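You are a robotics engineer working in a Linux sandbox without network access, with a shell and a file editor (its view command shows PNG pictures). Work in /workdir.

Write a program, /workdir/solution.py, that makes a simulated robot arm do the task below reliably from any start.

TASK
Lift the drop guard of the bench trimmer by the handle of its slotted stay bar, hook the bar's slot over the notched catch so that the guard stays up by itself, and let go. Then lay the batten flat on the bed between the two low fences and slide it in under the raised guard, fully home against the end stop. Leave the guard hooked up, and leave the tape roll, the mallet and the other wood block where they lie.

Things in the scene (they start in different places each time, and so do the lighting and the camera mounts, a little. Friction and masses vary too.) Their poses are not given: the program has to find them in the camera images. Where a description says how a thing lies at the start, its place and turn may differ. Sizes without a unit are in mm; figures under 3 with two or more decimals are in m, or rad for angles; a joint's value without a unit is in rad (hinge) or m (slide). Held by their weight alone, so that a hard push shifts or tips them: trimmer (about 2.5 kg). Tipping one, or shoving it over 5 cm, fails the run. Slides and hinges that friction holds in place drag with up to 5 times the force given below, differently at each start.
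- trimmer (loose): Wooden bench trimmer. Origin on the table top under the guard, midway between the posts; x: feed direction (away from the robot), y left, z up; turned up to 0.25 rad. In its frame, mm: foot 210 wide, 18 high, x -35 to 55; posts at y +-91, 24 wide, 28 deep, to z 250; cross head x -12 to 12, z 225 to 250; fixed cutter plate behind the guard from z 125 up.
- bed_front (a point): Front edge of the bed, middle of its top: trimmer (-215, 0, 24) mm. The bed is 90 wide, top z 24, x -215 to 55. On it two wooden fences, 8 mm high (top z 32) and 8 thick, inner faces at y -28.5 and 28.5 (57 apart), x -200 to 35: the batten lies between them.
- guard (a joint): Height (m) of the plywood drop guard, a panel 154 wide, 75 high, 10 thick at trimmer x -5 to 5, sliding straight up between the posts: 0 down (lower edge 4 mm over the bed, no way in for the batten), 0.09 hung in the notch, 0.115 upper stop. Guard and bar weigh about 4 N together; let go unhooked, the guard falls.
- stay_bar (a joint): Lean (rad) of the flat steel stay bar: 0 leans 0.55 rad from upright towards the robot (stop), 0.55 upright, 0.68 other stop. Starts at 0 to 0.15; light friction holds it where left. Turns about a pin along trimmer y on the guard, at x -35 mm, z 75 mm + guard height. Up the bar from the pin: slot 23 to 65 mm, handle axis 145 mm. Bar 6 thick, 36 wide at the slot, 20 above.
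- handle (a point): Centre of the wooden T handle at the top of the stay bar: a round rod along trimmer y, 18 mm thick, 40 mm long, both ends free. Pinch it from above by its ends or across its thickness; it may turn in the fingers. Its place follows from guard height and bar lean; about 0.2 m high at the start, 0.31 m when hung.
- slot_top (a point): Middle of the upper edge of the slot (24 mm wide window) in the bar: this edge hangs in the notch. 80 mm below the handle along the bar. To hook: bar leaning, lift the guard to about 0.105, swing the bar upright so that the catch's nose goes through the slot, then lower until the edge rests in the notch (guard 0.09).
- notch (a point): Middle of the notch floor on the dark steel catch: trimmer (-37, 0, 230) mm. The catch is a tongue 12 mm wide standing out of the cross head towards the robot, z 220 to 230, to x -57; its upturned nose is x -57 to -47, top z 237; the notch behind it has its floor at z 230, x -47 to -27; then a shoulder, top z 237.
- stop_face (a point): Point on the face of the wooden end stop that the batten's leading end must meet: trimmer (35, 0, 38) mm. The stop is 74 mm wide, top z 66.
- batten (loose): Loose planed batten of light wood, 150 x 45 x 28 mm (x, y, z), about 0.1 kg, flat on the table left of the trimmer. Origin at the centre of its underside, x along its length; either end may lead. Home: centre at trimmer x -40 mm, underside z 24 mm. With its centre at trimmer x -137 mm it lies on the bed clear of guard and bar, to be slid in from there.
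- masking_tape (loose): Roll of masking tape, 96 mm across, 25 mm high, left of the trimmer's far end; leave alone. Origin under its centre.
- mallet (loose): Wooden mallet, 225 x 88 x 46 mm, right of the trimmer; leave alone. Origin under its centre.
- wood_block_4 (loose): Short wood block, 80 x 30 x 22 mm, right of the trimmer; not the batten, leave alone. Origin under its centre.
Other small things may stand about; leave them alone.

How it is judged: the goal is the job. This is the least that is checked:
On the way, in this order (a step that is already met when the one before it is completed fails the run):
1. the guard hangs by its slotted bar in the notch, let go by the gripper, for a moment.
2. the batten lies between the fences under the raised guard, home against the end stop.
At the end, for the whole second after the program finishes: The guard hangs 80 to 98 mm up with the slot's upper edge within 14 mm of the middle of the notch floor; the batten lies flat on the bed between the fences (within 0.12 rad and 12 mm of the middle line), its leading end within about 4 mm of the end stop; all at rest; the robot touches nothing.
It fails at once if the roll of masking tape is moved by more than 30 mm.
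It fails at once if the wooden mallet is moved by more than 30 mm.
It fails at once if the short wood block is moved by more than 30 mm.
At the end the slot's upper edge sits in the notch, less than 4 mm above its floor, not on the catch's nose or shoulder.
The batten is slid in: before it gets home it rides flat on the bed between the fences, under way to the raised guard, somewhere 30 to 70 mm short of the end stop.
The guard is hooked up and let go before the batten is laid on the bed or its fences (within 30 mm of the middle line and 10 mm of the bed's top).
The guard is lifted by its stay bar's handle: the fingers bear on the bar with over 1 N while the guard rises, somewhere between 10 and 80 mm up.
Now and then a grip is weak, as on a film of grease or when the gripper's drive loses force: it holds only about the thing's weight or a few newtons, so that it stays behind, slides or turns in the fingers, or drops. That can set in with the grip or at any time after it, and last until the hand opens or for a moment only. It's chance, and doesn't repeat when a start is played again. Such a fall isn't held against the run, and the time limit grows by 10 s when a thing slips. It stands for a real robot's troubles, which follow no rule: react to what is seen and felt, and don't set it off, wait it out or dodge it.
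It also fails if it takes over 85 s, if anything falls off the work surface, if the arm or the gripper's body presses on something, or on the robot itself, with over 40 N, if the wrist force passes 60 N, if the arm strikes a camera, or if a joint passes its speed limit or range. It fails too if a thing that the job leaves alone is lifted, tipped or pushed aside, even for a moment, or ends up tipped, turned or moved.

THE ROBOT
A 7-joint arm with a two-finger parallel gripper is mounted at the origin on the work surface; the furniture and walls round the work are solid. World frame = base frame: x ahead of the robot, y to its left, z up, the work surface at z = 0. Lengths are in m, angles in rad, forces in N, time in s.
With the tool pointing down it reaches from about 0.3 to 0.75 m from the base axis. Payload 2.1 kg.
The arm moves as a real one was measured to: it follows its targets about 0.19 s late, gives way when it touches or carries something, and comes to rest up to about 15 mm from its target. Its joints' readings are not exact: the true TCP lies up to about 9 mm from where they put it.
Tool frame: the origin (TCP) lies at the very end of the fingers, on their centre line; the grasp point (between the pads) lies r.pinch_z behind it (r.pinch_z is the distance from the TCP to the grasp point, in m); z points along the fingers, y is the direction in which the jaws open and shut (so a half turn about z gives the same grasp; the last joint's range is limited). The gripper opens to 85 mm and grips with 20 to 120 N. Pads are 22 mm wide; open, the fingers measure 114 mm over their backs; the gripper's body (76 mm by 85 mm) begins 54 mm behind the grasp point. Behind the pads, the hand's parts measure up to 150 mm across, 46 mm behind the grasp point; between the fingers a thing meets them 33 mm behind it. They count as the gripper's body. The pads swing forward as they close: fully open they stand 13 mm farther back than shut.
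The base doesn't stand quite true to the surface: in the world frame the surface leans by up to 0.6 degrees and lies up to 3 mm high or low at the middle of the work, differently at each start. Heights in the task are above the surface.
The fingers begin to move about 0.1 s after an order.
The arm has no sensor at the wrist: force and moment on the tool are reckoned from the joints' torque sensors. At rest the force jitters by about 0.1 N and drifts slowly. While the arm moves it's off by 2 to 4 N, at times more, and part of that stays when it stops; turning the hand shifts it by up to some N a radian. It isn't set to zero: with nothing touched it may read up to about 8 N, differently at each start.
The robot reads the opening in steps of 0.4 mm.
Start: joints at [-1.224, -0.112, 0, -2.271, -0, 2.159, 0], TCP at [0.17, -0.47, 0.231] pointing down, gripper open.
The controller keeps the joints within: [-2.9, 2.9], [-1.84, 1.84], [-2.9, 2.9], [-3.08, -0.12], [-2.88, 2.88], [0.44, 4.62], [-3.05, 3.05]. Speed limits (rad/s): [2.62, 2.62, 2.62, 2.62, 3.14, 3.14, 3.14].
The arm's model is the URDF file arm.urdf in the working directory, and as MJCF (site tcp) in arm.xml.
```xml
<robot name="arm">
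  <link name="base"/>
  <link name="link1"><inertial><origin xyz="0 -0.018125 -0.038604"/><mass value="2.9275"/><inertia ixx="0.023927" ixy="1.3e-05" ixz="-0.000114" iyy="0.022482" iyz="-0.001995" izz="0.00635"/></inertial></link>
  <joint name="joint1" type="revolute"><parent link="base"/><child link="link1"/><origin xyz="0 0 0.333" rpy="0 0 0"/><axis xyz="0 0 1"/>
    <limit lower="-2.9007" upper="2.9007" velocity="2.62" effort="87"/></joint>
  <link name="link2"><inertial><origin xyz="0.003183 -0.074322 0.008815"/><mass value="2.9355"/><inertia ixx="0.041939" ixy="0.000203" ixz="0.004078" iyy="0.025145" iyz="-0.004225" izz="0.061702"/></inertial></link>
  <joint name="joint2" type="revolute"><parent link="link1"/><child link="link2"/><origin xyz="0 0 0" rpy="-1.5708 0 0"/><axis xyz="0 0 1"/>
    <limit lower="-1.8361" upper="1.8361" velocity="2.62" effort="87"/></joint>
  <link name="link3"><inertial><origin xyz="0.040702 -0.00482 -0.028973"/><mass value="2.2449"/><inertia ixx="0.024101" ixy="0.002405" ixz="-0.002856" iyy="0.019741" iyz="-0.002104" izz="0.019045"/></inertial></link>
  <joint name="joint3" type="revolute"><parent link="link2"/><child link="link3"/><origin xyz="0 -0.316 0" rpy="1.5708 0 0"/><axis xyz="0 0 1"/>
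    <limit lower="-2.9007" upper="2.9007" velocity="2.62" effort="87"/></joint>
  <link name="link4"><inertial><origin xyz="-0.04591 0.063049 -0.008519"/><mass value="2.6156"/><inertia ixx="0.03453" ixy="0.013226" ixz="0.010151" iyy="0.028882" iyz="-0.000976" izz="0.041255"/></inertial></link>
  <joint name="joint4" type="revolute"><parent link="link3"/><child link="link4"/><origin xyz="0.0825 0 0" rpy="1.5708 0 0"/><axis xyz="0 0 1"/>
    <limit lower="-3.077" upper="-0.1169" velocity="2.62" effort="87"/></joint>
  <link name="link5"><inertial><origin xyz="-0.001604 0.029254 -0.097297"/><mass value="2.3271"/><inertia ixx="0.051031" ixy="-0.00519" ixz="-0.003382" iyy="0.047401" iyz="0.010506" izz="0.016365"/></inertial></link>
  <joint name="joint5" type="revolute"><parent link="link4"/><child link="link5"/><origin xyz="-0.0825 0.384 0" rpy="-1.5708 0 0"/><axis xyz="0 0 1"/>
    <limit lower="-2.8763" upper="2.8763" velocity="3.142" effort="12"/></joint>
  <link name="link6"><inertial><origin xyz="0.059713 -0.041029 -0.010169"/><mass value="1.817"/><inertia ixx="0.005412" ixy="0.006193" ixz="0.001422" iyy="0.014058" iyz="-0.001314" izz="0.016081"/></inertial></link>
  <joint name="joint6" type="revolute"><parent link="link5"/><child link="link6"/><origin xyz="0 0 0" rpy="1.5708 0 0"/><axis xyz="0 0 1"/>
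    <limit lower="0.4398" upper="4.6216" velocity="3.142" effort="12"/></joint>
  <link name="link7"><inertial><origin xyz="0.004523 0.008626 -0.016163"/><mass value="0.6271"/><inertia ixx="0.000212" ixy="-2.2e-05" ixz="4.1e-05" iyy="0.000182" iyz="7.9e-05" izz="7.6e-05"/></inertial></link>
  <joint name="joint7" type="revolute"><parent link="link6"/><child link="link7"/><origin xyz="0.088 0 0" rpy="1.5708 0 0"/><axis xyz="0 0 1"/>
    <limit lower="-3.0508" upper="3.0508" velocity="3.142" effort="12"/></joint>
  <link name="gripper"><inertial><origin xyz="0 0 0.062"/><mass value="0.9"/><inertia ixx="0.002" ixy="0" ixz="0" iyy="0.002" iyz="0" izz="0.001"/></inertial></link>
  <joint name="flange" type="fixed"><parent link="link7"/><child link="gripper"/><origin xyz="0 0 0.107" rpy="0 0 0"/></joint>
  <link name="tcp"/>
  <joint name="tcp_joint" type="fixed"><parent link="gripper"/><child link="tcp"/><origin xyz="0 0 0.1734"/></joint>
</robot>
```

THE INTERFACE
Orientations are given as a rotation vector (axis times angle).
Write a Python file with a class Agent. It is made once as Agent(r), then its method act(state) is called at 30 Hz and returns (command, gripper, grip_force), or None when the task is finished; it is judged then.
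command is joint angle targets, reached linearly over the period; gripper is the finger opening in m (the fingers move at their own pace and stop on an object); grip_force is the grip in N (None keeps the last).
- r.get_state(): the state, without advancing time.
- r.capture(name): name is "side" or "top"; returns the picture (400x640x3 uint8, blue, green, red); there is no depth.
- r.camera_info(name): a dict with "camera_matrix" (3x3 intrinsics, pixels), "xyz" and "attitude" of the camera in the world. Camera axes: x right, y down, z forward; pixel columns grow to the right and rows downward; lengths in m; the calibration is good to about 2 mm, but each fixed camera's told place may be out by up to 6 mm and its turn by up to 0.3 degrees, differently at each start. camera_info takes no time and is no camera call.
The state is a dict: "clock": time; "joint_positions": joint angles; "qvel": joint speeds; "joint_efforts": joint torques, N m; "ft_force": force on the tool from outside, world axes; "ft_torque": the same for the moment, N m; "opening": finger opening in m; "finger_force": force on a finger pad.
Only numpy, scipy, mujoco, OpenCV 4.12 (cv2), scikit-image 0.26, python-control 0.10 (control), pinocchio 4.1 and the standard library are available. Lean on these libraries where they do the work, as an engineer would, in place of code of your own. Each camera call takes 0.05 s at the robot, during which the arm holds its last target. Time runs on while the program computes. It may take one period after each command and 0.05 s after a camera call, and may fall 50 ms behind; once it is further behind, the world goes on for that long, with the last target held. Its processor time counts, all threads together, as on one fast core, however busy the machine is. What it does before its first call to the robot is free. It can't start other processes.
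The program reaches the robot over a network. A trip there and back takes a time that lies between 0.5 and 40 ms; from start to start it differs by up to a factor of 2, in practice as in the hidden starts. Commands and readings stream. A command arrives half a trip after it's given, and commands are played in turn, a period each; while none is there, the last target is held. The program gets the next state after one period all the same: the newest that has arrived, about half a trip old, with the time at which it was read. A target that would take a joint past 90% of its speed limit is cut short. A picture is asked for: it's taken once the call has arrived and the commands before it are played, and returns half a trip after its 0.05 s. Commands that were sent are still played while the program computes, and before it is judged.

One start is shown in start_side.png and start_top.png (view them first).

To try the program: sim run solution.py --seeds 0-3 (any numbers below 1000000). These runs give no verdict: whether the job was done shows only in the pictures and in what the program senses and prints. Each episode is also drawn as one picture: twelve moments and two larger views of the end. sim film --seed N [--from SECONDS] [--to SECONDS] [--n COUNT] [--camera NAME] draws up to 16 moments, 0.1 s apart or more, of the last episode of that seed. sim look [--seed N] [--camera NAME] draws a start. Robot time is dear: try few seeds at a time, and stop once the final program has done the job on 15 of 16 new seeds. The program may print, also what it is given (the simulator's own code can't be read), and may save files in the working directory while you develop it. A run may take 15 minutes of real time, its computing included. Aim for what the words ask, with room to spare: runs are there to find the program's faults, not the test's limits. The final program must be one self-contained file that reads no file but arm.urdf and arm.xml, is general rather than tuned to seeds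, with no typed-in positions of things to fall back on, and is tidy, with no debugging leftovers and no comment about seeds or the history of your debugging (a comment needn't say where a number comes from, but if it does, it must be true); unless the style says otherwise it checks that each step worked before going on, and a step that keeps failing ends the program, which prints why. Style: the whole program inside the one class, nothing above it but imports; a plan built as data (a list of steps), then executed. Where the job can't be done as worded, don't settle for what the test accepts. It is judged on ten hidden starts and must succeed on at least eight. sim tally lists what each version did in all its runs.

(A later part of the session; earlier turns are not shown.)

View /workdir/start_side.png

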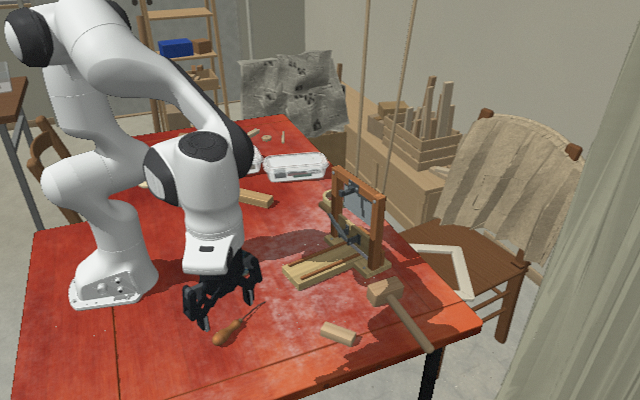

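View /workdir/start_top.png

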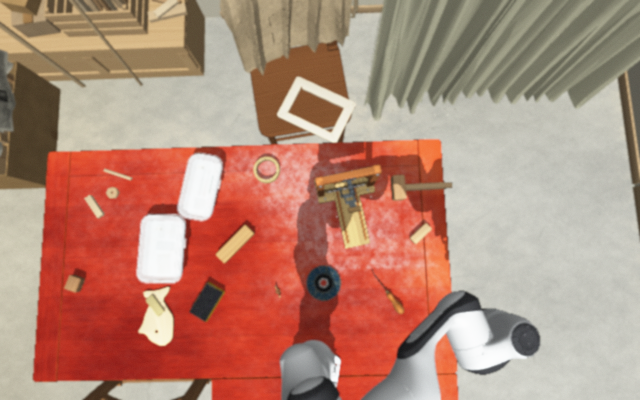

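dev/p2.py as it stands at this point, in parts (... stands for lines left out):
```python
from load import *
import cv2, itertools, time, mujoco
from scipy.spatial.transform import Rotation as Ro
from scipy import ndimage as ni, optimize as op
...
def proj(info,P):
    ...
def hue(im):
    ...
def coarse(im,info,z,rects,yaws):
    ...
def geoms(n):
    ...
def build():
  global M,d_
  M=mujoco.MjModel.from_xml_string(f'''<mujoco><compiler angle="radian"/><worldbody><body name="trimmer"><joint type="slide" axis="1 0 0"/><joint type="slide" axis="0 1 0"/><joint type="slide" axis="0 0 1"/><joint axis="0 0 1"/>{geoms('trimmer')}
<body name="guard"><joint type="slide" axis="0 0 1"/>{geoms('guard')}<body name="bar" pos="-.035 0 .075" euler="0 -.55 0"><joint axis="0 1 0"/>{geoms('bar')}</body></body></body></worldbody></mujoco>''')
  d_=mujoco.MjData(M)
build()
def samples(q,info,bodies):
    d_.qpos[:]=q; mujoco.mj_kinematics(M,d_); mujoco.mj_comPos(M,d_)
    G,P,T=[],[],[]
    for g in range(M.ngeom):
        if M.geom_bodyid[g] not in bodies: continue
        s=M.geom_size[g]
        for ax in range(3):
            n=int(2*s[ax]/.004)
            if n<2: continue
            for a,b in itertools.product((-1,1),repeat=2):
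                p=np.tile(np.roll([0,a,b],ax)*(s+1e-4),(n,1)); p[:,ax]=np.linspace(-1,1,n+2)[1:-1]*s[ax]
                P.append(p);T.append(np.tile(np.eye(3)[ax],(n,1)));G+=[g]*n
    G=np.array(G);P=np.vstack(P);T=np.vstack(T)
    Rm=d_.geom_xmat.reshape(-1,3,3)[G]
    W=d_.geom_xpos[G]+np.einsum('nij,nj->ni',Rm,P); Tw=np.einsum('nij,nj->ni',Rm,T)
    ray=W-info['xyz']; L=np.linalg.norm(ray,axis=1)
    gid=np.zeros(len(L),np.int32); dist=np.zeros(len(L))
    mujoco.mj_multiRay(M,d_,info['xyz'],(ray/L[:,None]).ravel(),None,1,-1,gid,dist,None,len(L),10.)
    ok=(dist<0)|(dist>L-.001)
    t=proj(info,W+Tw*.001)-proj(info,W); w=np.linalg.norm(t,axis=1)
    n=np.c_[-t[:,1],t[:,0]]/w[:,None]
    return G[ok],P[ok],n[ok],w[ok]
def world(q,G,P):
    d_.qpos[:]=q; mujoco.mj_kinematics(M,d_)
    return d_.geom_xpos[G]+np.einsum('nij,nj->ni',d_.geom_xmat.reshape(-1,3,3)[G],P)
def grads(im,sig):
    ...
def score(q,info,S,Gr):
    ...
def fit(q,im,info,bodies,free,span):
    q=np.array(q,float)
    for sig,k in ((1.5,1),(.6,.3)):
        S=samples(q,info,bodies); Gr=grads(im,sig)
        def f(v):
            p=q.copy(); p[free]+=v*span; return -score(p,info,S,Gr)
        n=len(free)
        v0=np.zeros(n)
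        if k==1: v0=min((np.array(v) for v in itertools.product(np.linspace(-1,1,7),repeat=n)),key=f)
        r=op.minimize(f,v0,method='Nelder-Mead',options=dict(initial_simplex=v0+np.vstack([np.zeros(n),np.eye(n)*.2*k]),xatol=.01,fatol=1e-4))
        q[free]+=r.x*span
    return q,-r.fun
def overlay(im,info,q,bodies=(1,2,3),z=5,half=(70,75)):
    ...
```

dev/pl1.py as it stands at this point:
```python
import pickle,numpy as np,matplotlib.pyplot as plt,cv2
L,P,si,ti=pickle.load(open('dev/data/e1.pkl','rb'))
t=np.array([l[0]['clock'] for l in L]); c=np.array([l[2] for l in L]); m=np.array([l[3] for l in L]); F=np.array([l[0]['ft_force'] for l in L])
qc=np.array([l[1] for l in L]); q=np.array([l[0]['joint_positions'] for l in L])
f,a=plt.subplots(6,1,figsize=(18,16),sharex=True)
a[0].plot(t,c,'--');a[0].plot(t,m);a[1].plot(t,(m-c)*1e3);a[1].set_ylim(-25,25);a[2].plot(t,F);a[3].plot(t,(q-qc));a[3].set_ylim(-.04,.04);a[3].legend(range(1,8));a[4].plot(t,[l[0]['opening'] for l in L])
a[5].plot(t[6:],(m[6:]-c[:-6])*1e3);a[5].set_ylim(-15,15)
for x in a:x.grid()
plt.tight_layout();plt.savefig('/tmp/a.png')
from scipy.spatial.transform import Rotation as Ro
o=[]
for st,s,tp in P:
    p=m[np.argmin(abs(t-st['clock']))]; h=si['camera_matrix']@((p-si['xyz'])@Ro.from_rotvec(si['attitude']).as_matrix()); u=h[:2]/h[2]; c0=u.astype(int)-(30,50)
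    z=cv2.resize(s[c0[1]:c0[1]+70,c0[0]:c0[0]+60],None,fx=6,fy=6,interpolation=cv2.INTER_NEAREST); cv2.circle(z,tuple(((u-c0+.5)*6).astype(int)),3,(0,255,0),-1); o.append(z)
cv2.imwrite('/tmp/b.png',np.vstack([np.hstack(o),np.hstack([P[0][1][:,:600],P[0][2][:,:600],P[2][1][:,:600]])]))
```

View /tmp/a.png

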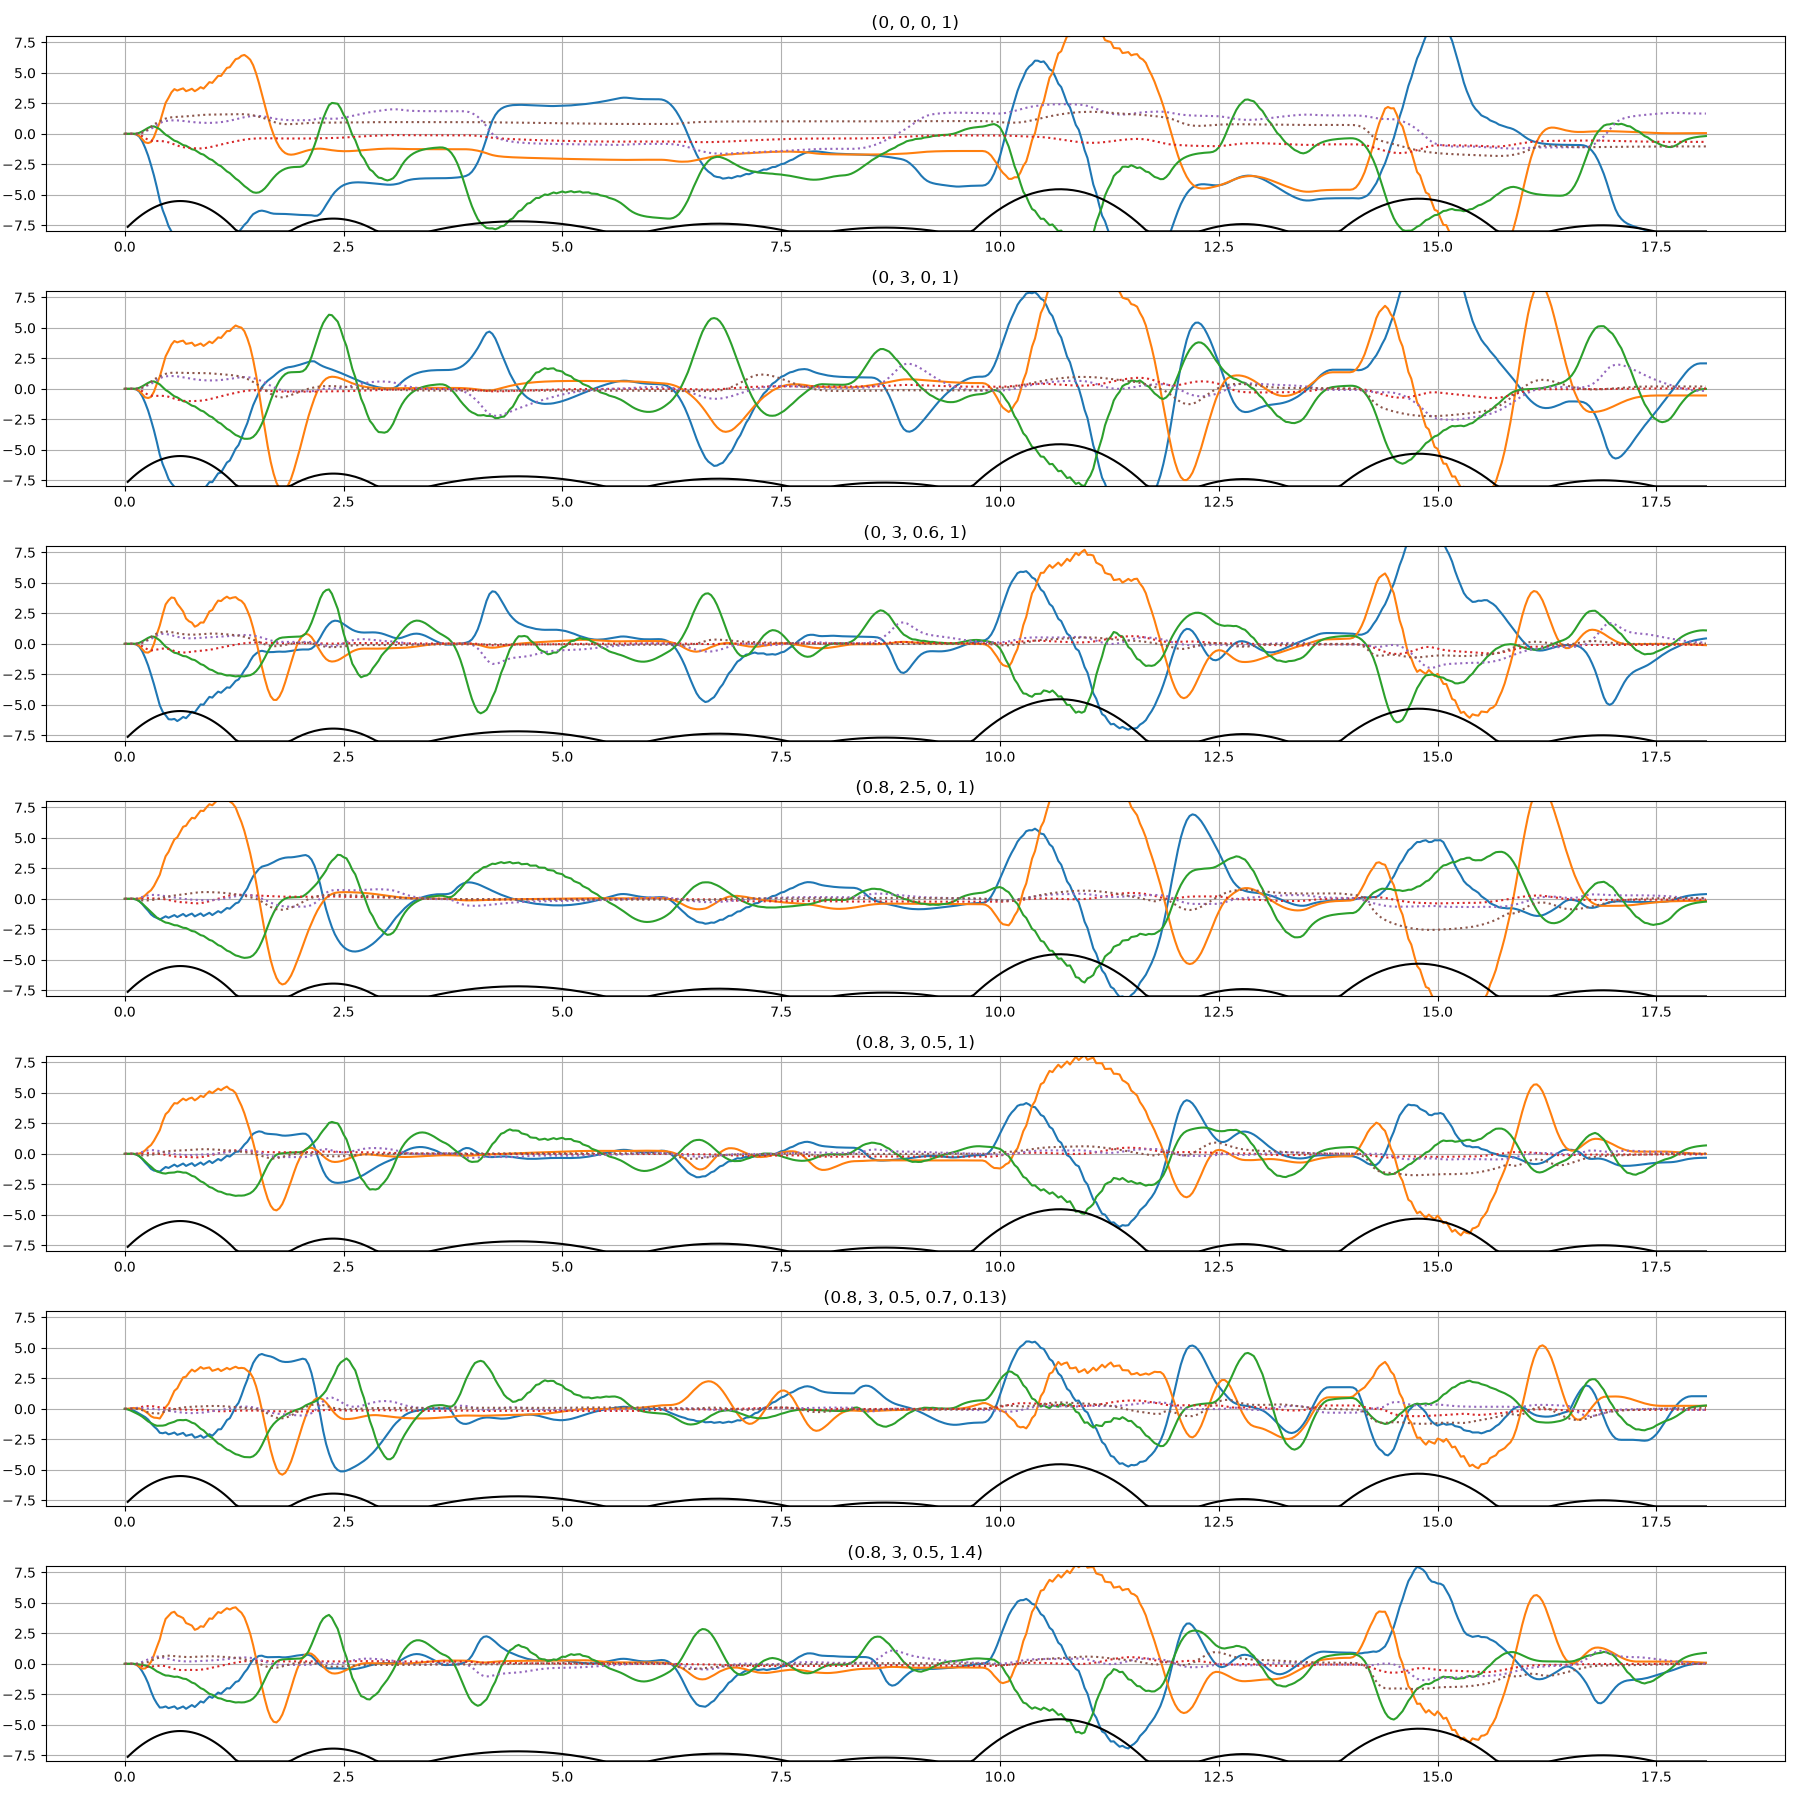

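```bash
cd /workdir; cat > solution.py <<'E'
import collections
import itertools

import cv2
import mujoco
import numpy as np
from scipy import interpolate, ndimage, optimize
from scipy.spatial.transform import Rotation


class Agent:
    """Hooks up the trimmer's drop guard, then lays the batten on the bed and slides it home.

    A box model of the scene is fitted to the edges in the camera pictures. The cameras and the
    joint readings disagree by millimetres, so the trimmer's place in the arm's own coordinates is
    settled by sighting the fingers beside it and by letting the handle centre the hand.
    Lengths are in m and "local" points are in the trimmer's frame, unless stated otherwise.
    """

    class Failed(Exception):
        """A step did not have its intended effect."""

    Step = collections.namedtuple("Step", "name action recover resume")
    View = collections.namedtuple("View", "name image matrix place turn")

    DT = 1 / 30
    TRIES = 4

    # Shapes as boxes, mm: x from, x to, y from, y to, z from, z to.
    SHAPES = {
        "trimmer": [(-35, 55, -105, 105, 0, 18), (-215, 55, -45, 45, 0, 24),
                    (-200, 35, 28.5, 36.5, 24, 32), (-200, 35, -36.5, -28.5, 24, 32),
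                    (-14, 14, 79, 103, 18, 250), (-14, 14, -103, -79, 18, 250),
                    (-12, 12, -79, 79, 225, 250), (-57, -12, -6, 6, 220, 230),
                    (-57, -47, -6, 6, 230, 237), (-27, -12, -6, 6, 230, 237), (35, 55, -37, 37, 24, 66)],
        "guard": [(-5, 5, -77, 77, 28, 103)],
        "bar": [(-3, 3, -18, -12, -8, 72), (-3, 3, 12, 18, -8, 72), (-3, 3, -10, 10, 72, 137),
                (-8, 8, -20, 20, 137, 153)],
        "batten": [(-75, 75, -22.5, 22.5, 0, 28)],
        "hand": [(-11, 11, 42.5, 50, -45, -13), (-11, 11, -50, -42.5, -45, -13)],
    }
    # Where the scene model's joints stand in its state vector. The batten's pose is local.
    TRIMMER, GUARD, LEAN = [0, 1, 2, 3], 4, 5
    BATTEN, HAND = [6, 7, 8, 9], [10, 11, 12]

    PIN = np.array([-0.035, 0.0, 0.075])
    BAR_LENGTH, UPRIGHT = 0.145, 0.55
    LEAN_CLEAR = 0.055               # passes the catch's nose, yet is off the bar's stop
    GUARD_CLEAR, GUARD_HUNG = 0.110, 0.090
    HANDLE_LENGTH = 0.040
    BED_TOP, STOP_X = 0.024, 0.035
    BATTEN_SIZE = np.array([0.150, 0.045, 0.028])
    LAY_X = -0.142
    BATTEN_BITE = 0.017              # TCP below the batten's top: the fingers stay above the fences
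    OPEN, PAD_WIDTH = 0.085, 0.022

    # The arm's spring, damper and joint friction, as fitted to recorded moves.
    HAND_SPRING, HAND_DAMPER = np.repeat([370.0, 15.0], 3), np.repeat([35.0, 1.9], 3)
    JOINT_SPRING = np.array([40.0, 30, 50, 25, 35, 25, 10])
    JOINT_DAMPER = np.array([6.1, 6.7, 4.3, 6.1, 4.0, 2.6, 1.5])
    JOINT_FRICTION = np.array([0.8, 1.0, 0.75, 0.72, 0.75, 0.75, 0.33])

    def __init__(self, r):
        self.r = r
        self.arm = mujoco.MjModel.from_xml_path("arm.xml")
        self.arm_data = mujoco.MjData(self.arm)
        self.scene = self.build_scene()
        self.scene_data = mujoco.MjData(self.scene)
        self.edges = self.sample_edges()
        self.seen = {}                       # scene state as each camera sees it
        self.offset = np.zeros(3)            # from the side camera's coordinates to the arm's
        self.state = None
        self.opening, self.grip_force = self.OPEN, 20.0
        self.script = self.execute(self.plan())

    def act(self, state):
        first, self.state = self.state is None, state
        if first:
            self.start_servo()
        self.tcp, self.tcp_turn, self.jacobian = self.kinematics(state["joint_positions"])
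        self.forces.append(np.array(state["ft_force"]))
        if next(self.script, "finished") == "finished":
            return None
        return self.servo(), self.opening, self.grip_force

    # ------------------------------------------------------------------ the plan

    def plan(self):
        """Each action checks its own result. If it fails: run `recover`, go on from `resume`."""
        Step = self.Step
        return [
            Step("survey", self.survey, self.pause, "survey"),
            Step("sight fingers", self.sight_fingers, self.pause, "sight fingers"),
            Step("grip handle", self.grip_handle, self.give_up_handle, "grip handle"),
            Step("lift guard", self.lift_guard, self.give_up_handle, "grip handle"),
            Step("hook bar", self.hook_bar, self.give_up_handle, "grip handle"),
            Step("let go of handle", self.leave_hooked, self.pause, "grip handle"),
            Step("grip batten", self.grip_batten, self.find_batten_again, "grip batten"),
            Step("carry batten", self.carry_batten, self.find_batten_again, "grip batten"),
            Step("lay batten", self.lay_batten, self.find_batten_again, "grip batten"),
            Step("slide batten home", self.slide_batten, self.pause, "slide batten home"),
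        ]

    def execute(self, plan):
        names = [step.name for step in plan]
        failures = collections.Counter()
        index = 0
        while index < len(plan):
            step = plan[index]
            try:
                yield from step.action()
                self.say(f"{step.name}: done")
                index += 1
            except self.Failed as reason:
                failures[step.name] += 1
                self.say(f"{step.name}: {reason}")
                try:
                    yield from step.recover()
                    self.require(failures[step.name] < self.TRIES, f"failed {self.TRIES} times: {reason}")
                except self.Failed as final:
                    self.say(f"giving up on '{step.name}': {final}")
                    return
                index = names.index(step.resume)
        self.say("job done")

    def require(self, condition, reason):
        if not condition:
            raise self.Failed(reason)

    def say(self, text):
        print(f"[{self.state['clock']:5.1f} s] {text}")

    # ------------------------------------------------------------------ steps: finding things

    def survey(self):
        """Finds the trimmer in both cameras and the batten in the top one."""
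        top, side = self.look("top", 2), self.look("side", 2)
        outline = [(-0.215, 0.0, 0.045), (-0.035, 0.03, 0.105)]
        wood = np.clip((self.hue(top.image) - 0.25) / 0.2, 0, 1)
        match, (x, y, yaw) = self.match_outline(top, wood, self.BED_TOP, outline, np.arange(-0.3, 0.31, 0.05))
        self.require(match > 0.5, "no trimmer in the top picture")
        scene = np.zeros(self.scene.nq)
        scene[self.TRIMMER] = x, y, 0, yaw
        scene[self.LEAN] = 0.07
        scene[self.BATTEN[2]] = scene[self.HAND[2]] = -1
        self.seen["top"], _ = self.fit(top, scene, ["trimmer"], {0: 0.015, 1: 0.008, 3: 0.04})
        self.seen["side"], quality = self.fit(side, self.seen["top"], ["trimmer"], {0: 0.021, 1: 0.03, 3: 0.02})
        self.require(quality > 0.4, "the trimmer does not show in the side picture")
        self.yaw = self.seen["top"][3]
        self.offset = self.seen["top"][:3] - self.seen["side"][:3]
        self.find_batten(top, wood)
        self.find_bar(side)
        yield

    def find_batten(self, top, wood):
        half = self.BATTEN_SIZE / 2
        match, (x, y, yaw) = self.match_outline(
            top, wood, self.BATTEN_SIZE[2], [(-half[0], half[0], half[1])], np.arange(0, np.pi, 0.13))
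        self.require(match > 0.6, "no batten in the top picture")
        scene = self.seen["top"].copy()
        place = Rotation.from_euler("z", -scene[3]).apply([x - scene[0], y - scene[1], 0])
        scene[self.BATTEN] = *place, yaw - scene[3]
        scene, _ = self.fit(top, scene, ["batten"], {6: 0.005, 7: 0.005, 9: 0.08})
        self.batten = scene[self.BATTEN]

    def find_bar(self, side):
        """Measures a guard that nothing holds: it is either down or hangs on the catch."""
        fits = []
        for guard, lean, spans in ((0.0, 0.09, {self.LEAN: 0.12}),
                                   (0.095, 0.5, {self.GUARD: 0.008, self.LEAN: 0.15}),
                                   (0.1, 0.27, {self.GUARD: 0.006, self.LEAN: 0.1})):
            scene = self.seen["side"].copy()
            scene[[self.GUARD, self.LEAN]] = guard, lean
            fits.append(self.fit(side, scene, ["guard", "bar"], spans))
        self.seen["side"], _ = max(fits, key=lambda fit: fit[1])
        self.guard, self.lean = self.seen["side"][[self.GUARD, self.LEAN]]

    def sight_fingers(self):
        """Ties the side camera to the arm, all but along its line of sight."""
        self.opening = self.OPEN
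        yield from self.move([self.over_handle()], self.facing(self.yaw), 0.3)
        yield from self.settle(0.003)
        side = self.look("side")
        scene = self.seen["side"].copy()
        scene[self.HAND] = self.tcp
        self.scene.body("hand").quat = self.tcp_turn.as_quat(scalar_first=True)
        scene, quality = self.fit(side, scene, ["hand"], {10: 0.02, 12: 0.02}, grid=13)
        self.require(quality > 0.5, "the fingers do not show in the side picture")
        self.offset = self.tcp - scene[self.HAND]
        sight = self.tcp - side.place
        self.sight = sight / np.linalg.norm(sight)
        weight = 1 / np.array([0.007, 0.007, 0.004]) ** 2
        gap = self.seen["top"][:3] - self.origin()
        self.offset += self.sight * (weight * self.sight @ gap) / (weight @ self.sight ** 2)

    # ------------------------------------------------------------------ steps: the guard

    def handle_at(self, guard, lean):
        angle = lean - self.UPRIGHT
        return self.PIN + [self.BAR_LENGTH * np.sin(angle), 0, guard + self.BAR_LENGTH * np.cos(angle)]

    def over_handle(self):
        return self.world(self.handle_at(self.guard, self.lean) + [0, 0, 0.025])

    def grip_handle(self):
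        """Pinches the handle by its ends, yielding sideways so that it centres the hand."""
        pinch = self.handle_at(self.guard, self.lean) - [0, 0, self.r.pinch_z + 0.002]
        yield from self.move([self.over_handle()], self.facing(self.yaw), 0.1)
        self.opening = 0.07
        yield from self.move([self.world(pinch)], speed=0.06, limit=8)
        yield from self.settle(0.0015)
        trim, self.free_force = self.trim.copy(), self.force()
        self.yielding = self.axis(1)
        self.grip_force = 30.0
        for self.opening in np.arange(self.opening, self.HANDLE_LENGTH - 0.006, -0.001):
            yield
        self.opening = 0.0
        yield from self.pause(0.5)
        self.anchor(trim)
        self.require(self.holds(self.HANDLE_LENGTH), "the fingers missed the handle")
        self.offset += self.sight * self.local(self.tcp)[1] / (self.sight @ self.axis(1))
        self.guard, self.lean = self.watch_bar(self.guard, self.lean, 0.002)
        self.tcp_from_handle = self.tcp - self.world(self.handle_at(self.guard, self.lean))

    def watch_bar(self, guard, lean, guard_span):
        scene = self.seen["side"].copy()
        scene[[self.GUARD, self.LEAN]] = guard, lean
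        scene, _ = self.fit(self.look("side"), scene, ["guard", "bar"],
                            {self.GUARD: guard_span, self.LEAN: 0.06}, grid=11)
        return scene[[self.GUARD, self.LEAN]]

    def steer_bar(self, guard, lean, speed, limit):
        """Takes the held handle to a guard height and bar lean, checking the grip on the way."""
        start, goal = np.array([self.guard, self.lean]), np.array([guard, lean])
        length = np.linalg.norm(self.handle_at(*goal) - self.handle_at(*start))
        for share in self.ease(length / speed):
            self.guard, self.lean = start + share * (goal - start)
            self.goal = self.world(self.handle_at(self.guard, self.lean)) + self.tcp_from_handle
            yield
            self.require(self.holds(self.HANDLE_LENGTH), "the handle slipped out of the fingers")
            self.require(np.linalg.norm(self.force() - self.free_force) < limit, "the bar is obstructed")

    def lift_guard(self):
        if self.guard < self.GUARD_HUNG / 2:
            yield from self.steer_bar(0.03, self.LEAN_CLEAR, 0.05, 14)
        yield from self.steer_bar(self.GUARD_CLEAR, self.lean, 0.06, 14)
        yield from self.settle(0.0015)
        guard, _ = self.watch_bar(self.guard - 0.006, self.lean, 0.012)
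        self.require(guard > self.GUARD_CLEAR - 0.006 and self.holds(self.HANDLE_LENGTH),
                     f"the handle slid in the fingers, the guard is only {guard * 1e3:.0f} mm up")

    def hook_bar(self):
        yield from self.steer_bar(self.GUARD_CLEAR, self.UPRIGHT, 0.04, 12)
        yield from self.settle(0.0015)
        found = yield from self.feel(-self.axis(2), self.GUARD_CLEAR - self.GUARD_HUNG + 0.008, 0.018, 5.0)
        self.guard = self.local(self.tcp - self.tcp_from_handle)[2] - self.handle_at(0, self.lean)[2]
        self.require(found, "the slot's edge did not meet the catch")

    def release_handle(self):
        self.opening = self.OPEN
        yield from self.pause(0.45)
        self.yielding = None
        self.anchor(np.zeros(7))
        yield from self.move([self.goal + [0, 0, 0.045]], speed=0.08)
        yield from self.pause(0.15)
        self.find_bar(self.look("side", 2))

    def leave_hooked(self):
        yield from self.release_handle()
        self.require_hooked()

    def require_hooked(self):
        self.require(abs(self.guard - self.GUARD_HUNG) < 0.004 and abs(self.lean - self.UPRIGHT) < 0.14,
                     f"not in the notch: guard {self.guard * 1e3:.0f} mm up, bar at {self.lean:.2f} rad")

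    def give_up_handle(self):
        """Sets the guard down if it is still held, and lets go for a fresh grip."""
        if self.yielding is not None and self.holds(self.HANDLE_LENGTH) and self.guard > 0.01:
            try:
                yield from self.steer_bar(self.guard, self.LEAN_CLEAR, 0.06, 20)
                yield from self.feel(-self.axis(2), self.guard, 0.06, 7.0)
            except self.Failed as reason:
                self.say(f"setting the guard down: {reason}")
        yield from self.release_handle()

    # ------------------------------------------------------------------ steps: the batten

    def grip_batten(self):
        """Feels for the batten's top with shut fingers, then pinches it across its middle."""
        top = self.batten[:3] + [0, 0, self.BATTEN_SIZE[2]]
        heading = (self.batten[3] + 1.8) % np.pi - 1.8
        here = self.local(self.goal)
        height = max(here[2], 0.15)
        self.opening, self.grip_force = 0.0, 20.0
        route = [[min(here[0], -0.2), here[1], height], [min(top[0], -0.15), top[1], height],
                 [*top[:2], 0.15], top + [0, 0, 0.022]]
        yield from self.move(self.world(route), self.facing(self.yaw + heading), 0.25)
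        yield from self.settle(0.003)
        found = yield from self.feel(-self.axis(2), 0.04, 0.025, 3.0)
        self.require(found, "the batten is not under the fingers")
        touched = np.r_[self.world(top)[:2], self.tcp[2]]
        yield from self.move([touched + [0, 0, 0.006]], speed=0.03)
        self.opening = 0.068
        yield from self.pause(0.5)
        yield from self.move([touched - [0, 0, self.BATTEN_BITE]], speed=0.04, limit=8)
        yield from self.settle(0.001)
        self.opening, self.grip_force = 0.0, 50.0
        yield from self.pause(0.6)
        self.require(self.holds(self.BATTEN_SIZE[1]), "the fingers missed the batten")

    def carry_batten(self):
        """Carries it just high enough to clear the clutter, in front of the posts and the bar."""
        rest = np.array([self.LAY_X, 0, self.BED_TOP + self.BATTEN_SIZE[2] - self.BATTEN_BITE])
        here = self.local(self.goal)
        height = 0.085
        held = self.BATTEN_SIZE[1]
        yield from self.move([self.world([*here[:2], height])], speed=0.1, held=held)
        route = [[min(here[0], -0.17), here[1] / 2, height], [self.LAY_X, 0, height], rest + [0, 0, 0.02]]
        yield from self.move(self.world(route), self.facing(self.yaw), 0.18, limit=15, held=held)
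        yield from self.settle(0.001)
        self.require(self.holds(held), "the batten slipped out of the fingers")

    def lay_batten(self):
        found = yield from self.feel(-self.axis(2), 0.032, 0.018, 3.0)
        self.opening = 0.066
        yield from self.pause(0.4)
        here, behind = self.local(self.goal), self.behind_batten(self.LAY_X)
        route = [here + [0, 0, 0.04], behind + [0, 0, 0.04], behind + [0, 0, 0.02]]
        yield from self.move(self.world(route), self.facing(self.yaw, 0.25), 0.12)
        self.require(found, "the batten did not meet the bed")
        self.opening, self.grip_force = 0.0, 20.0
        yield from self.pause(0.15)
        self.watch_batten(self.look("side", 2), self.LAY_X, 0.018)

    def behind_batten(self, x):
        return np.array([x - self.BATTEN_SIZE[0] / 2 - self.PAD_WIDTH / 2 - 0.015, 0, self.BED_TOP + 0.013])

    def watch_batten(self, side, x, span):
        """Measures the batten on the bed and requires it to lie between the fences."""
        scene = self.seen["side"].copy()
        scene[self.BATTEN] = x, 0, self.BED_TOP, 0
        scene, quality = self.fit(side, scene, ["batten"], {6: span, 7: 0.008, 9: 0.04})
        self.batten = scene[self.BATTEN]
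        self.require(quality > 0.25 and abs(self.batten[1]) < 0.01, "the batten is not between the fences")

    def slide_batten(self):
        """Pushes the batten's rear end with the shut fingertips until the end stop is felt."""
        home = self.STOP_X - self.BATTEN_SIZE[0] / 2
        yield from self.move([self.world(self.behind_batten(self.batten[0]))], speed=0.05)
        yield from self.move([self.world(self.behind_batten(home))], speed=0.055, limit=9)
        found = yield from self.feel(self.axis(0), 0.028, 0.012, 3.0)
        here = self.local(self.goal)
        route = [here + [-0.03, 0, 0], here + [-0.05, 0, 0.04]]
        yield from self.move(self.world(route), speed=0.08)
        yield from self.pause(0.2)
        side = self.look("side", 2)
        self.seen["side"], _ = self.fit(side, self.seen["side"], ["trimmer"], {0: 0.005, 1: 0.004, 3: 0.015}, grid=3)
        self.watch_batten(side, home - 0.006, 0.012)
        gap = home - self.batten[0]
        self.require(found and gap < 0.004, f"the batten is {gap * 1e3:.0f} mm short of the end stop")
        self.find_bar(side)
        self.require_hooked()

    def find_batten_again(self):
        raise self.Failed("no recovery")
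        yield

    # ------------------------------------------------------------------ frames

    def origin(self):
        return self.seen["side"][:3] + self.offset

    def axis(self, index):
        return Rotation.from_euler("z", self.yaw).as_matrix()[:, index]

    def world(self, local):
        return self.origin() + Rotation.from_euler("z", self.yaw).apply(local)

    def local(self, point):
        return Rotation.from_euler("z", -self.yaw).apply(point - self.origin())

    @staticmethod
    def facing(yaw, tilt=0.0):
        """The tool pointing down, jaws across the heading `yaw`, fingertips leading by `tilt`."""
        return Rotation.from_euler("xyz", [np.pi, -tilt, yaw])

    # ------------------------------------------------------------------ motions

    def pause(self, seconds=0.3):
        for _ in range(round(seconds / self.DT)):
            yield

    def ease(self, seconds):
        time = np.linspace(0, 1, round(max(seconds, 0.3) / self.DT) + 1)[1:]
        return time * time * (3 - 2 * time)

    def move(self, route, turn=None, speed=0.1, limit=None, held=None):
        """Follows the Bezier curve over `route`; fails on a force over `limit` or a lost grip."""
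        points = np.vstack([self.goal, route])
        curve = interpolate.BPoly(points[:, None], [0, 1])(np.linspace(0, 1, 40))
        along = np.r_[0, np.cumsum(np.linalg.norm(np.diff(curve, axis=0), axis=1) + 1e-9)]
        path = interpolate.make_interp_spline(along / along[-1], curve, k=1)
        first = self.goal_turn
        swing = np.zeros(3) if turn is None else (turn * first.inv()).as_rotvec()
        if along[-1] < 0.001 and np.linalg.norm(swing) < 0.01:
            return
        trim, free = self.trim.copy(), self.force()
        for share in self.ease(max(along[-1] / speed, np.linalg.norm(swing) / 1.0)):
            self.goal, self.goal_turn = path(share), Rotation.from_rotvec(share * swing) * first
            yield
            if limit and np.linalg.norm(self.force() - free) > limit:
                self.anchor(trim)
                raise self.Failed("the hand ran into something")
            self.require(not held or self.holds(held), "the batten slipped out of the fingers")

    def settle(self, tolerance):
        """Waits, for a second at most, until the TCP is at rest near its goal."""
        for _ in self.pause(1.0):
            yield
            error = self.goal - self.tcp
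            if self.yielding is not None:
                error -= self.yielding * (self.yielding @ error)
            if np.linalg.norm(error) < tolerance and np.linalg.norm(self.velocity()) < 0.005:
                return

    def feel(self, direction, reach, speed, force):
        """Creeps along `direction`; returns whether something stopped the hand within `reach`."""
        start, trim, free = self.goal.copy(), self.trim.copy(), self.force()
        for travel in np.arange(0, reach + 0.3 * speed, speed * self.DT):
            self.goal = start + direction * min(travel, reach)
            yield
            resistance = (free - self.force(2)) @ direction
            stalled = travel > 0.35 * speed and self.velocity() @ direction < 0.4 * speed
            if resistance > force + 5 or (stalled and resistance > force):
                self.anchor(trim)
                return True
        return False

    def force(self, samples=4):
        return np.mean(list(self.forces)[-samples:], axis=0)

    def velocity(self):
        return self.jacobian[:3] @ self.state["qvel"]

    def holds(self, width):
        return abs(self.state["opening"] - width) < 0.004

    # ------------------------------------------------------------------ arm control

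    def kinematics(self, joints):
        self.arm_data.qpos[:] = joints
        mujoco.mj_kinematics(self.arm, self.arm_data)
        mujoco.mj_comPos(self.arm, self.arm_data)
        site, jacobian = self.arm_data.site("tcp"), np.zeros((6, 7))
        mujoco.mj_jacSite(self.arm, self.arm_data, jacobian[:3], jacobian[3:], site.id)
        return site.xpos.copy(), Rotation.from_matrix(site.xmat.reshape(3, 3)), jacobian

    def solve_joints(self, joints):
        """Joint angles for the goal pose near `joints`, drawing the elbow towards upright."""
        for _ in range(2):
            place, turn, jacobian = self.kinematics(joints)
            inverse = np.linalg.pinv(jacobian, rcond=1e-3)
            error = np.r_[self.goal - place, (self.goal_turn * turn.inv()).as_rotvec()]
            joints = joints + inverse @ error - 0.02 * joints[2] * (np.eye(7) - inverse @ jacobian)[2]
        return np.clip(joints, self.arm.jnt_range[:, 0] + 0.06, self.arm.jnt_range[:, 1] - 0.06)

    def start_servo(self):
        self.reference = np.array(self.state["joint_positions"])
        self.tcp, self.goal_turn, _ = self.kinematics(self.reference)
        self.park = self.tcp, self.goal_turn
        self.forces = collections.deque(maxlen=8)
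        self.drag = np.zeros(7)              # the way each joint last turned, -1 to 1
        self.yielding = None                 # a direction in which the hand gives way to force
        self.anchor(np.zeros(7))

    def anchor(self, trim):
        """Makes the present place the goal, dropping any push built up against a contact."""
        self.goal, self.trim = self.tcp.copy(), trim
        self.reference = self.expected = self.solve_joints(self.reference)
        self.sent = collections.deque([self.reference] * 3, maxlen=3)

    def servo(self):
        """Joint targets: the goal's angles, friction feed-forward, and PI on the unexpected lag."""
        previous, self.reference = self.reference, self.solve_joints(self.reference)
        flange = np.zeros((6, 7))
        mujoco.mj_jacBody(self.arm, self.arm_data, flange[:3], flange[3:], self.arm.body("gripper").id)
        spring = flange.T * self.HAND_SPRING @ flange + np.diag(self.JOINT_SPRING)
        damper = flange.T * self.HAND_DAMPER @ flange + np.diag(self.JOINT_DAMPER)
        self.expected = self.expected + np.linalg.solve(damper / self.DT + spring,
                                                        spring @ (self.sent[0] - self.expected))
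        self.sent.append(self.reference)
        error = self.expected - self.state["joint_positions"]
        if self.yielding is not None:
            push = (self.force() - self.free_force) @ self.yielding
            give = (push - np.clip(push, -1.0, 1.0)) / 600
            lag = self.yielding @ self.jacobian[:3] @ error
            error = error + np.linalg.pinv(self.jacobian)[:, :3] @ self.yielding * (give - lag)
        speed = np.linalg.norm(self.jacobian[:3] @ (self.reference - previous)) / self.DT
        self.trim = np.clip(self.trim + 3.0 * self.DT * error / (1 + (speed / 0.1) ** 2), -0.08, 0.08)
        self.drag = np.clip(self.drag + (self.reference - previous) / 0.001, -1, 1)
        friction = np.linalg.solve(spring, 0.8 * self.drag * self.JOINT_FRICTION)
        return self.reference + friction + self.trim + 0.5 * error

    # ------------------------------------------------------------------ vision

    def build_scene(self):
        geoms = {}
        for name, boxes in self.SHAPES.items():
            spans = np.reshape(boxes, (-1, 3, 2)) / 1000
            geoms[name] = "".join('<geom type="box" pos="{} {} {}" size="{} {} {}"/>'.format(
                *span.mean(axis=1), *np.ptp(span, axis=1) / 2) for span in spans)
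        slides = "".join(f'<joint type="slide" axis="{axis}"/>' for axis in ("1 0 0", "0 1 0", "0 0 1"))
        return mujoco.MjModel.from_xml_string(f"""
            <mujoco><compiler angle="radian"/><worldbody>
              <body name="trimmer">{slides}<joint axis="0 0 1"/>{geoms['trimmer']}
                <body name="guard"><joint type="slide" axis="0 0 1"/>{geoms['guard']}
                  <body name="bar" pos="{self.PIN[0]} 0 {self.PIN[2]}" euler="0 {-self.UPRIGHT} 0">
                    <joint axis="0 1 0"/>{geoms['bar']}</body></body>
                <body name="batten">{slides}<joint axis="0 0 1"/>{geoms['batten']}</body></body>
              <body name="hand">{slides}{geoms['hand']}</body>
            </worldbody></mujoco>""")

    def sample_edges(self):
        """Points 4 mm apart on all box edges: their geoms, and places and directions in the geom."""
        samples = []
        for geom, size in enumerate(self.scene.geom_size):
            for axis, corner in itertools.product(range(3), itertools.product((-1, 1), repeat=2)):
                for along in np.linspace(-1, 1, int(size[axis] / 0.002) + 2)[1:-1]:
                    samples.append((geom, np.roll([along, *corner], axis) * (size + 1e-4), np.eye(3)[axis]))
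        return [np.array(column) for column in zip(*samples)]

    def look(self, name, frames=1):
        image = np.mean([self.r.capture(name) for _ in range(frames)], axis=0, dtype=np.float32)
        info = self.r.camera_info(name)
        return self.View(name, image, np.array(info["camera_matrix"]), np.array(info["xyz"]),
                         Rotation.from_rotvec(info["attitude"]).as_matrix())

    @staticmethod
    def project(view, points):
        pixels = (points - view.place) @ view.turn @ view.matrix.T
        return (pixels[..., :2] / pixels[..., 2:]).astype(np.float32)

    @staticmethod
    def hue(image):
        """0 for red, 1 for yellow, whatever the shade."""
        blue, green, red = cv2.split(image)
        return np.clip((green - blue) / (np.abs(red - blue) + 10), 0, 1)

    def match_outline(self, view, mask, height, outline, yaws):
        """Best place (x, y, yaw) in `mask` for a flat outline of strips (x from, x to, half width)."""
        cell = 0.004
        xs, ys = np.arange(0.15, 0.9, cell), np.arange(-0.55, 0.6, cell)
        x, y = np.meshgrid(xs, ys)
        plan = cv2.remap(mask, self.project(view, np.dstack([x, y, np.full_like(x, height)])), None, cv2.INTER_LINEAR)
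        radius = int(np.abs(outline).max() / cell) + 8
        dy, dx = np.mgrid[-radius:radius + 1, -radius:radius + 1] * cell
        matches = []
        for yaw in yaws:
            u, v = dx * np.cos(yaw) + dy * np.sin(yaw), dy * np.cos(yaw) - dx * np.sin(yaw)
            inside = np.any([(u > low) & (u < high) & (np.abs(v) < half) for low, high, half in outline], axis=0)
            around = ndimage.binary_dilation(inside, iterations=4) & ~inside
            response = cv2.filter2D(plan, -1, np.float32(inside / inside.sum() - around / around.sum()))
            _, best, _, (column, row) = cv2.minMaxLoc(response)
            matches.append((best, (xs[column], ys[row], yaw)))
        return max(matches)

    def place_points(self, scene, geoms, points):
        self.scene_data.qpos[:] = scene
        mujoco.mj_kinematics(self.scene, self.scene_data)
        turns = self.scene_data.geom_xmat.reshape(-1, 3, 3)[geoms]
        return self.scene_data.geom_xpos[geoms] + np.einsum("nij,nj->ni", turns, points)

    def visible_edges(self, view, scene, parts):
        """The parts' edge points that the camera sees, with image normals and weights."""
        chosen = np.isin(self.scene.geom_bodyid[self.edges[0]], [self.scene.body(part).id for part in parts])
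        geoms, points, directions = (column[chosen] for column in self.edges)
        places = self.place_points(scene, geoms, points)
        rays = places - view.place
        ranges = np.linalg.norm(rays, axis=1)
        hits, distances = np.zeros(len(rays), np.int32), np.zeros(len(rays))
        mujoco.mj_comPos(self.scene, self.scene_data)
        mujoco.mj_multiRay(self.scene, self.scene_data, view.place, (rays / ranges[:, None]).ravel(),
                           None, True, -1, hits, distances, None, len(rays), 10.0)
        shown = (hits < 0) | (distances > ranges - 0.001)
        ahead = self.place_points(scene, geoms, points + 0.004 * directions)
        tangents = (self.project(view, ahead) - self.project(view, places))[shown]
        lengths = np.linalg.norm(tangents, axis=1)
        return geoms[shown], points[shown], tangents[:, ::-1] * [-1, 1] / lengths[:, None], lengths / lengths.sum()

    def fit(self, view, scene, parts, spans, grid=7):
        """Adjusts the scene's entries in `spans`, each by about its span at most, so that the parts'
        edges fall on picture edges. Returns the scene and the share of edge found, 0 to 1."""
        free, span = list(spans), np.array(list(spans.values()))
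        total = view.image.sum(axis=2)
        features = np.dstack([np.log(total / 3 + 20), 2 * self.hue(view.image),
                              3 * (view.image[..., 2] - view.image[..., 0]) / (total + 30)])

        def shifted(step):
            moved = scene.copy()
            moved[free] += step * span
            return moved

        def cost(step):
            pixels = self.project(view, self.place_points(shifted(step), geoms, points))[None]
            across = sum(cv2.remap(slope, pixels, None, cv2.INTER_CUBIC)[0] * normals[:, [axis]]
                         for axis, slope in enumerate(slopes))
            energy = (across ** 2).sum(axis=1)
            return -weights @ (energy / (energy + 0.15 ** 2))

        step = np.zeros(len(free))
        for blur in (1.2, 0.6):
            smooth = cv2.GaussianBlur(features, (0, 0), blur)
            slopes = [cv2.Sobel(smooth, -1, dx, 1 - dx, ksize=1, scale=0.5) for dx in (1, 0)]
            geoms, points, normals, weights = self.visible_edges(view, shifted(step), parts)
            if blur > 1:
                step = np.atleast_1d(optimize.brute(cost, [(-1, 1)] * len(free), Ns=grid, finish=None))
        simplex = step + np.vstack([np.zeros(len(free)), np.eye(len(free)) / grid])
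        best = optimize.minimize(cost, step, method="Nelder-Mead",
                                 options={"initial_simplex": simplex, "xatol": 0.01, "fatol": 1e-3})
        return shifted(best.x), -best.fun
E
cat > dev/wrap.txt <<'E'

import pickle, time
np.set_printoptions(precision=1, suppress=True, linewidth=160)
Base = Agent
class Agent(Base):
    def __init__(s, r):
        super().__init__(r); s.log=[]; s.fits=[]; s.msgs=[]; s.views=[]
    def look(s, *a):
        v=super().look(*a); s.views.append((s.state['clock'],(v.name,v.image.round().astype(np.uint8))+tuple(v[2:]))); return v
    def fit(s, view, scene, parts, spans, *a, **k):
        t=time.process_time(); o=super().fit(view, scene, parts, spans, *a, **k)
        vi=max(i for i,v in enumerate(s.views) if v[1][0]==view.name)
        s.fits.append(dict(t=s.state['clock'],view=vi,start=scene.copy(),parts=parts,spans=spans,out=o[0].copy(),q=o[1],quat=s.scene.body('hand').quat.copy(),k=k,tcp=s.tcp.copy()))
        print('      fit',view.name,parts,scene[list(spans)]*1e3,'->',o[0][list(spans)]*1e3,'q %.2f (%.2fs)'%(o[1],time.process_time()-t))
        return o
    def say(s, t):
        s.msgs.append((s.state['clock'],t))
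        if hasattr(s,'yaw'): t+='   | tcp %s org %s g %.1f lean %.3f op %.1f'%(s.local(s.tcp)*1e3,s.origin()*1e3,getattr(s,'guard',0)*1e3,getattr(s,'lean',0),s.state['opening']*1e3)
        super().say(t)
    def feel(s,*a):
        o=yield from super().feel(*a); print('      feel',o,s.local(s.tcp)*1e3); return o
    def act(s, st):
        try: o=super().act(st)
        except Exception:
            import traceback; print(traceback.format_exc()); o=None
        if o is None:
            pickle.dump(dict(log=s.log,fits=s.fits,msgs=s.msgs,views=s.views,org=s.origin(),yaw=s.yaw),open('dev/data/r_%d.pkl'%time.time_ns(),'wb'))
        else: s.log.append((st,s.goal.copy(),s.tcp.copy(),s.kinematics(s.expected)[0],o[1],(s.tcp_turn*s.goal_turn.inv()).as_rotvec()))
        return o
E
cat > dev/run.sh <<'E'
#!/bin/bash
cd /workdir; cat solution.py dev/wrap.txt $2 > dev/logged.py; sim run dev/logged.py --seeds $1
E
chmod +x dev/run.sh
cat > dev/show.py <<'E'
import sys,glob,pickle,numpy as np,cv2,matplotlib.pyplot as plt,os
os.chdir('/workdir'); sys.path.insert(0,'.')
from solution import Agent
from scipy.spatial.transform import Rotation as Ro
A=Agent(None)
def runs(): return sorted(glob.glob('dev/data/r_*.pkl'))
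def view(R,i):
    v=R['views'][i][1]; return A.View(v[0],v[1].astype(np.float32),*v[2:])
def tile(v,scene,parts,z=5,h=(45,45),dots=True,txt=''):
    g,p,n,w=A.visible_edges(v,scene,parts)[:4]; uv=A.project(v,A.place_points(scene,g,p)); c=np.clip(((uv.min(0)+uv.max(0))/2).astype(int)-h,0,(640-2*h[0],400-2*h[1]))
    o=cv2.resize(v.image[c[1]:c[1]+2*h[1],c[0]:c[0]+2*h[0]].astype(np.uint8),None,fx=z,fy=z,interpolation=cv2.INTER_CUBIC)
    if dots:
        for q in (uv-c+.5)*z-.5: cv2.circle(o,tuple(np.round(q).astype(int)),1,(255,255,0),-1)
    cv2.putText(o,txt,(4,16),0,.5,(0,255,0),2); return o
def sheet(T,n,f):
    T=T+[T[0]*0]*(-len(T)%n); cv2.imwrite(f,np.vstack([np.hstack(T[i:i+n]) for i in range(0,len(T),n)]))
if __name__=='__main__':
    R=pickle.load(open(runs()[int(sys.argv[1])],'rb')); L=R['log']; Z=Ro.from_euler('z',-R['yaw'])
    t=np.array([l[0]['clock'] for l in L]); g,m,e=[Z.apply(np.array([l[i] for l in L])-R['org'])*1e3 for i in (1,2,3)]; F=Z.apply([l[0]['ft_force'] for l in L])
    f,a=plt.subplots(5,1,figsize=(20,14),sharex=True)
    a[0].plot(t,m);a[0].set_ylim(-280,380);a[1].plot(t,m-e);a[1].set_ylim(-8,8);a[2].plot(t,F);a[3].plot(t,[l[0]['opening']*1e3 for l in L]);a[3].plot(t,[l[0]['finger_force'] for l in L]);a[4].plot(t,[l[5] for l in L]);a[4].set_ylim(-.04,.04)
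    for x in a:
        x.grid()
        for k,_ in R['msgs']: x.axvline(k,c='k',lw=.6)
    plt.tight_layout();plt.savefig('/tmp/a.png')
    T=[]
    for vi in range(len(R['views'])):
        for parts in {tuple(f['parts']) for f in R['fits']}:
            c=[f for f in R['fits'] if f['view']==vi and tuple(f['parts'])==parts]
            if c:
                f=max(c,key=lambda f:f['q']); A.scene.body('hand').quat=f['quat']; T.append(tile(view(R,vi),f['out'],list(parts),txt='%.1f %.2f'%(f['t'],f['q'])))
    sheet(T,4,'/tmp/b.png')
E
dev/run.sh 0; python dev/show.py -1
```

```text
seed 0: ran (6.17 s, 0.29 s of it while the program computed)
  peaks (forces smoothed over 0.04 s; joint_speed as a share of its limit): {'wrist_N': 1.56, 'joint_speed': 0.24}
  printed:
          fit top ['trimmer'] [ 626. -110. -250.] -> [ 630.3 -112.1 -248.6] q 0.61 (0.12s)
          fit side ['trimmer'] [ 630.3 -112.1 -248.6] -> [ 622.1 -109.4 -247.1] q 0.65 (0.12s)
          fit top ['batten'] [-327.1  360.7  768.6] -> [-327.3  361.7  802.1] q 0.89 (0.04s)
          fit side ['guard', 'bar'] [90.] -> [27.1] q 0.61 (0.02s)
          fit side ['guard', 'bar'] [ 95. 500.] -> [ 99.6 592.1] q 0.34 (0.03s)
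          fit side ['guard', 'bar'] [100. 270.] -> [ 99.3 228.6] q 0.34 (0.03s)
    [  0.6 s] survey: done   | tcp [-358.3 -460.   231. ] org [ 630.3 -112.1    0. ] g 0.0 lean 0.027 op 85.3
          fit side ['hand'] [525.4 225.3] -> [522.3 247.5] q 0.22 (0.03s)
    [  3.1 s] sight fingers: the fingers do not show in the side picture   | tcp [-108.4    0.7  225.3] org [ 630.3 -112.1    0. ] g 0.0 lean 0.027 op 84.9
          fit side ['hand'] [525.6 226. ] -> [522.1 248.1] q 0.22 (0.03s)
    [  3.7 s] sight fingers: the fingers do not show in the side picture   | tcp [-108.    -0.2  226. ] org [ 630.3 -112.1    0. ] g 0.0 lean 0.027 op 84.9
          fit side ['hand'] [525.5 226.1] -> [523.5 250.1] q 0.23 (0.04s)
    [  4.1 s] sight fingers: the fingers do not show in the side picture   | tcp [-107.9   -1.1  226.1] org [ 630.3 -112.1    0. ] g 0.0 lean 0.027 op 84.9
          fit side ['hand'] [525.6 226.2] -> [522.8 250.2] q 0.23 (0.05s)
    [  4.5 s] sight fingers: the fingers do not show in the side picture   | tcp [-107.9   -0.3  226.2] org [ 630.3 -112.1    0. ] g 0.0 lean 0.027 op 84.9
    [  4.9 s] giving up on 'sight fingers': failed 4 times: the fingers do not show in the side picture   | tcp [-107.9   -0.6  226.2] org [ 630.3 -112.1    0. ] g 0.0 lean 0.027 op 84.9
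seed 0 drawn, picture: /workdir/pics/film_22_0.png
1 run
```

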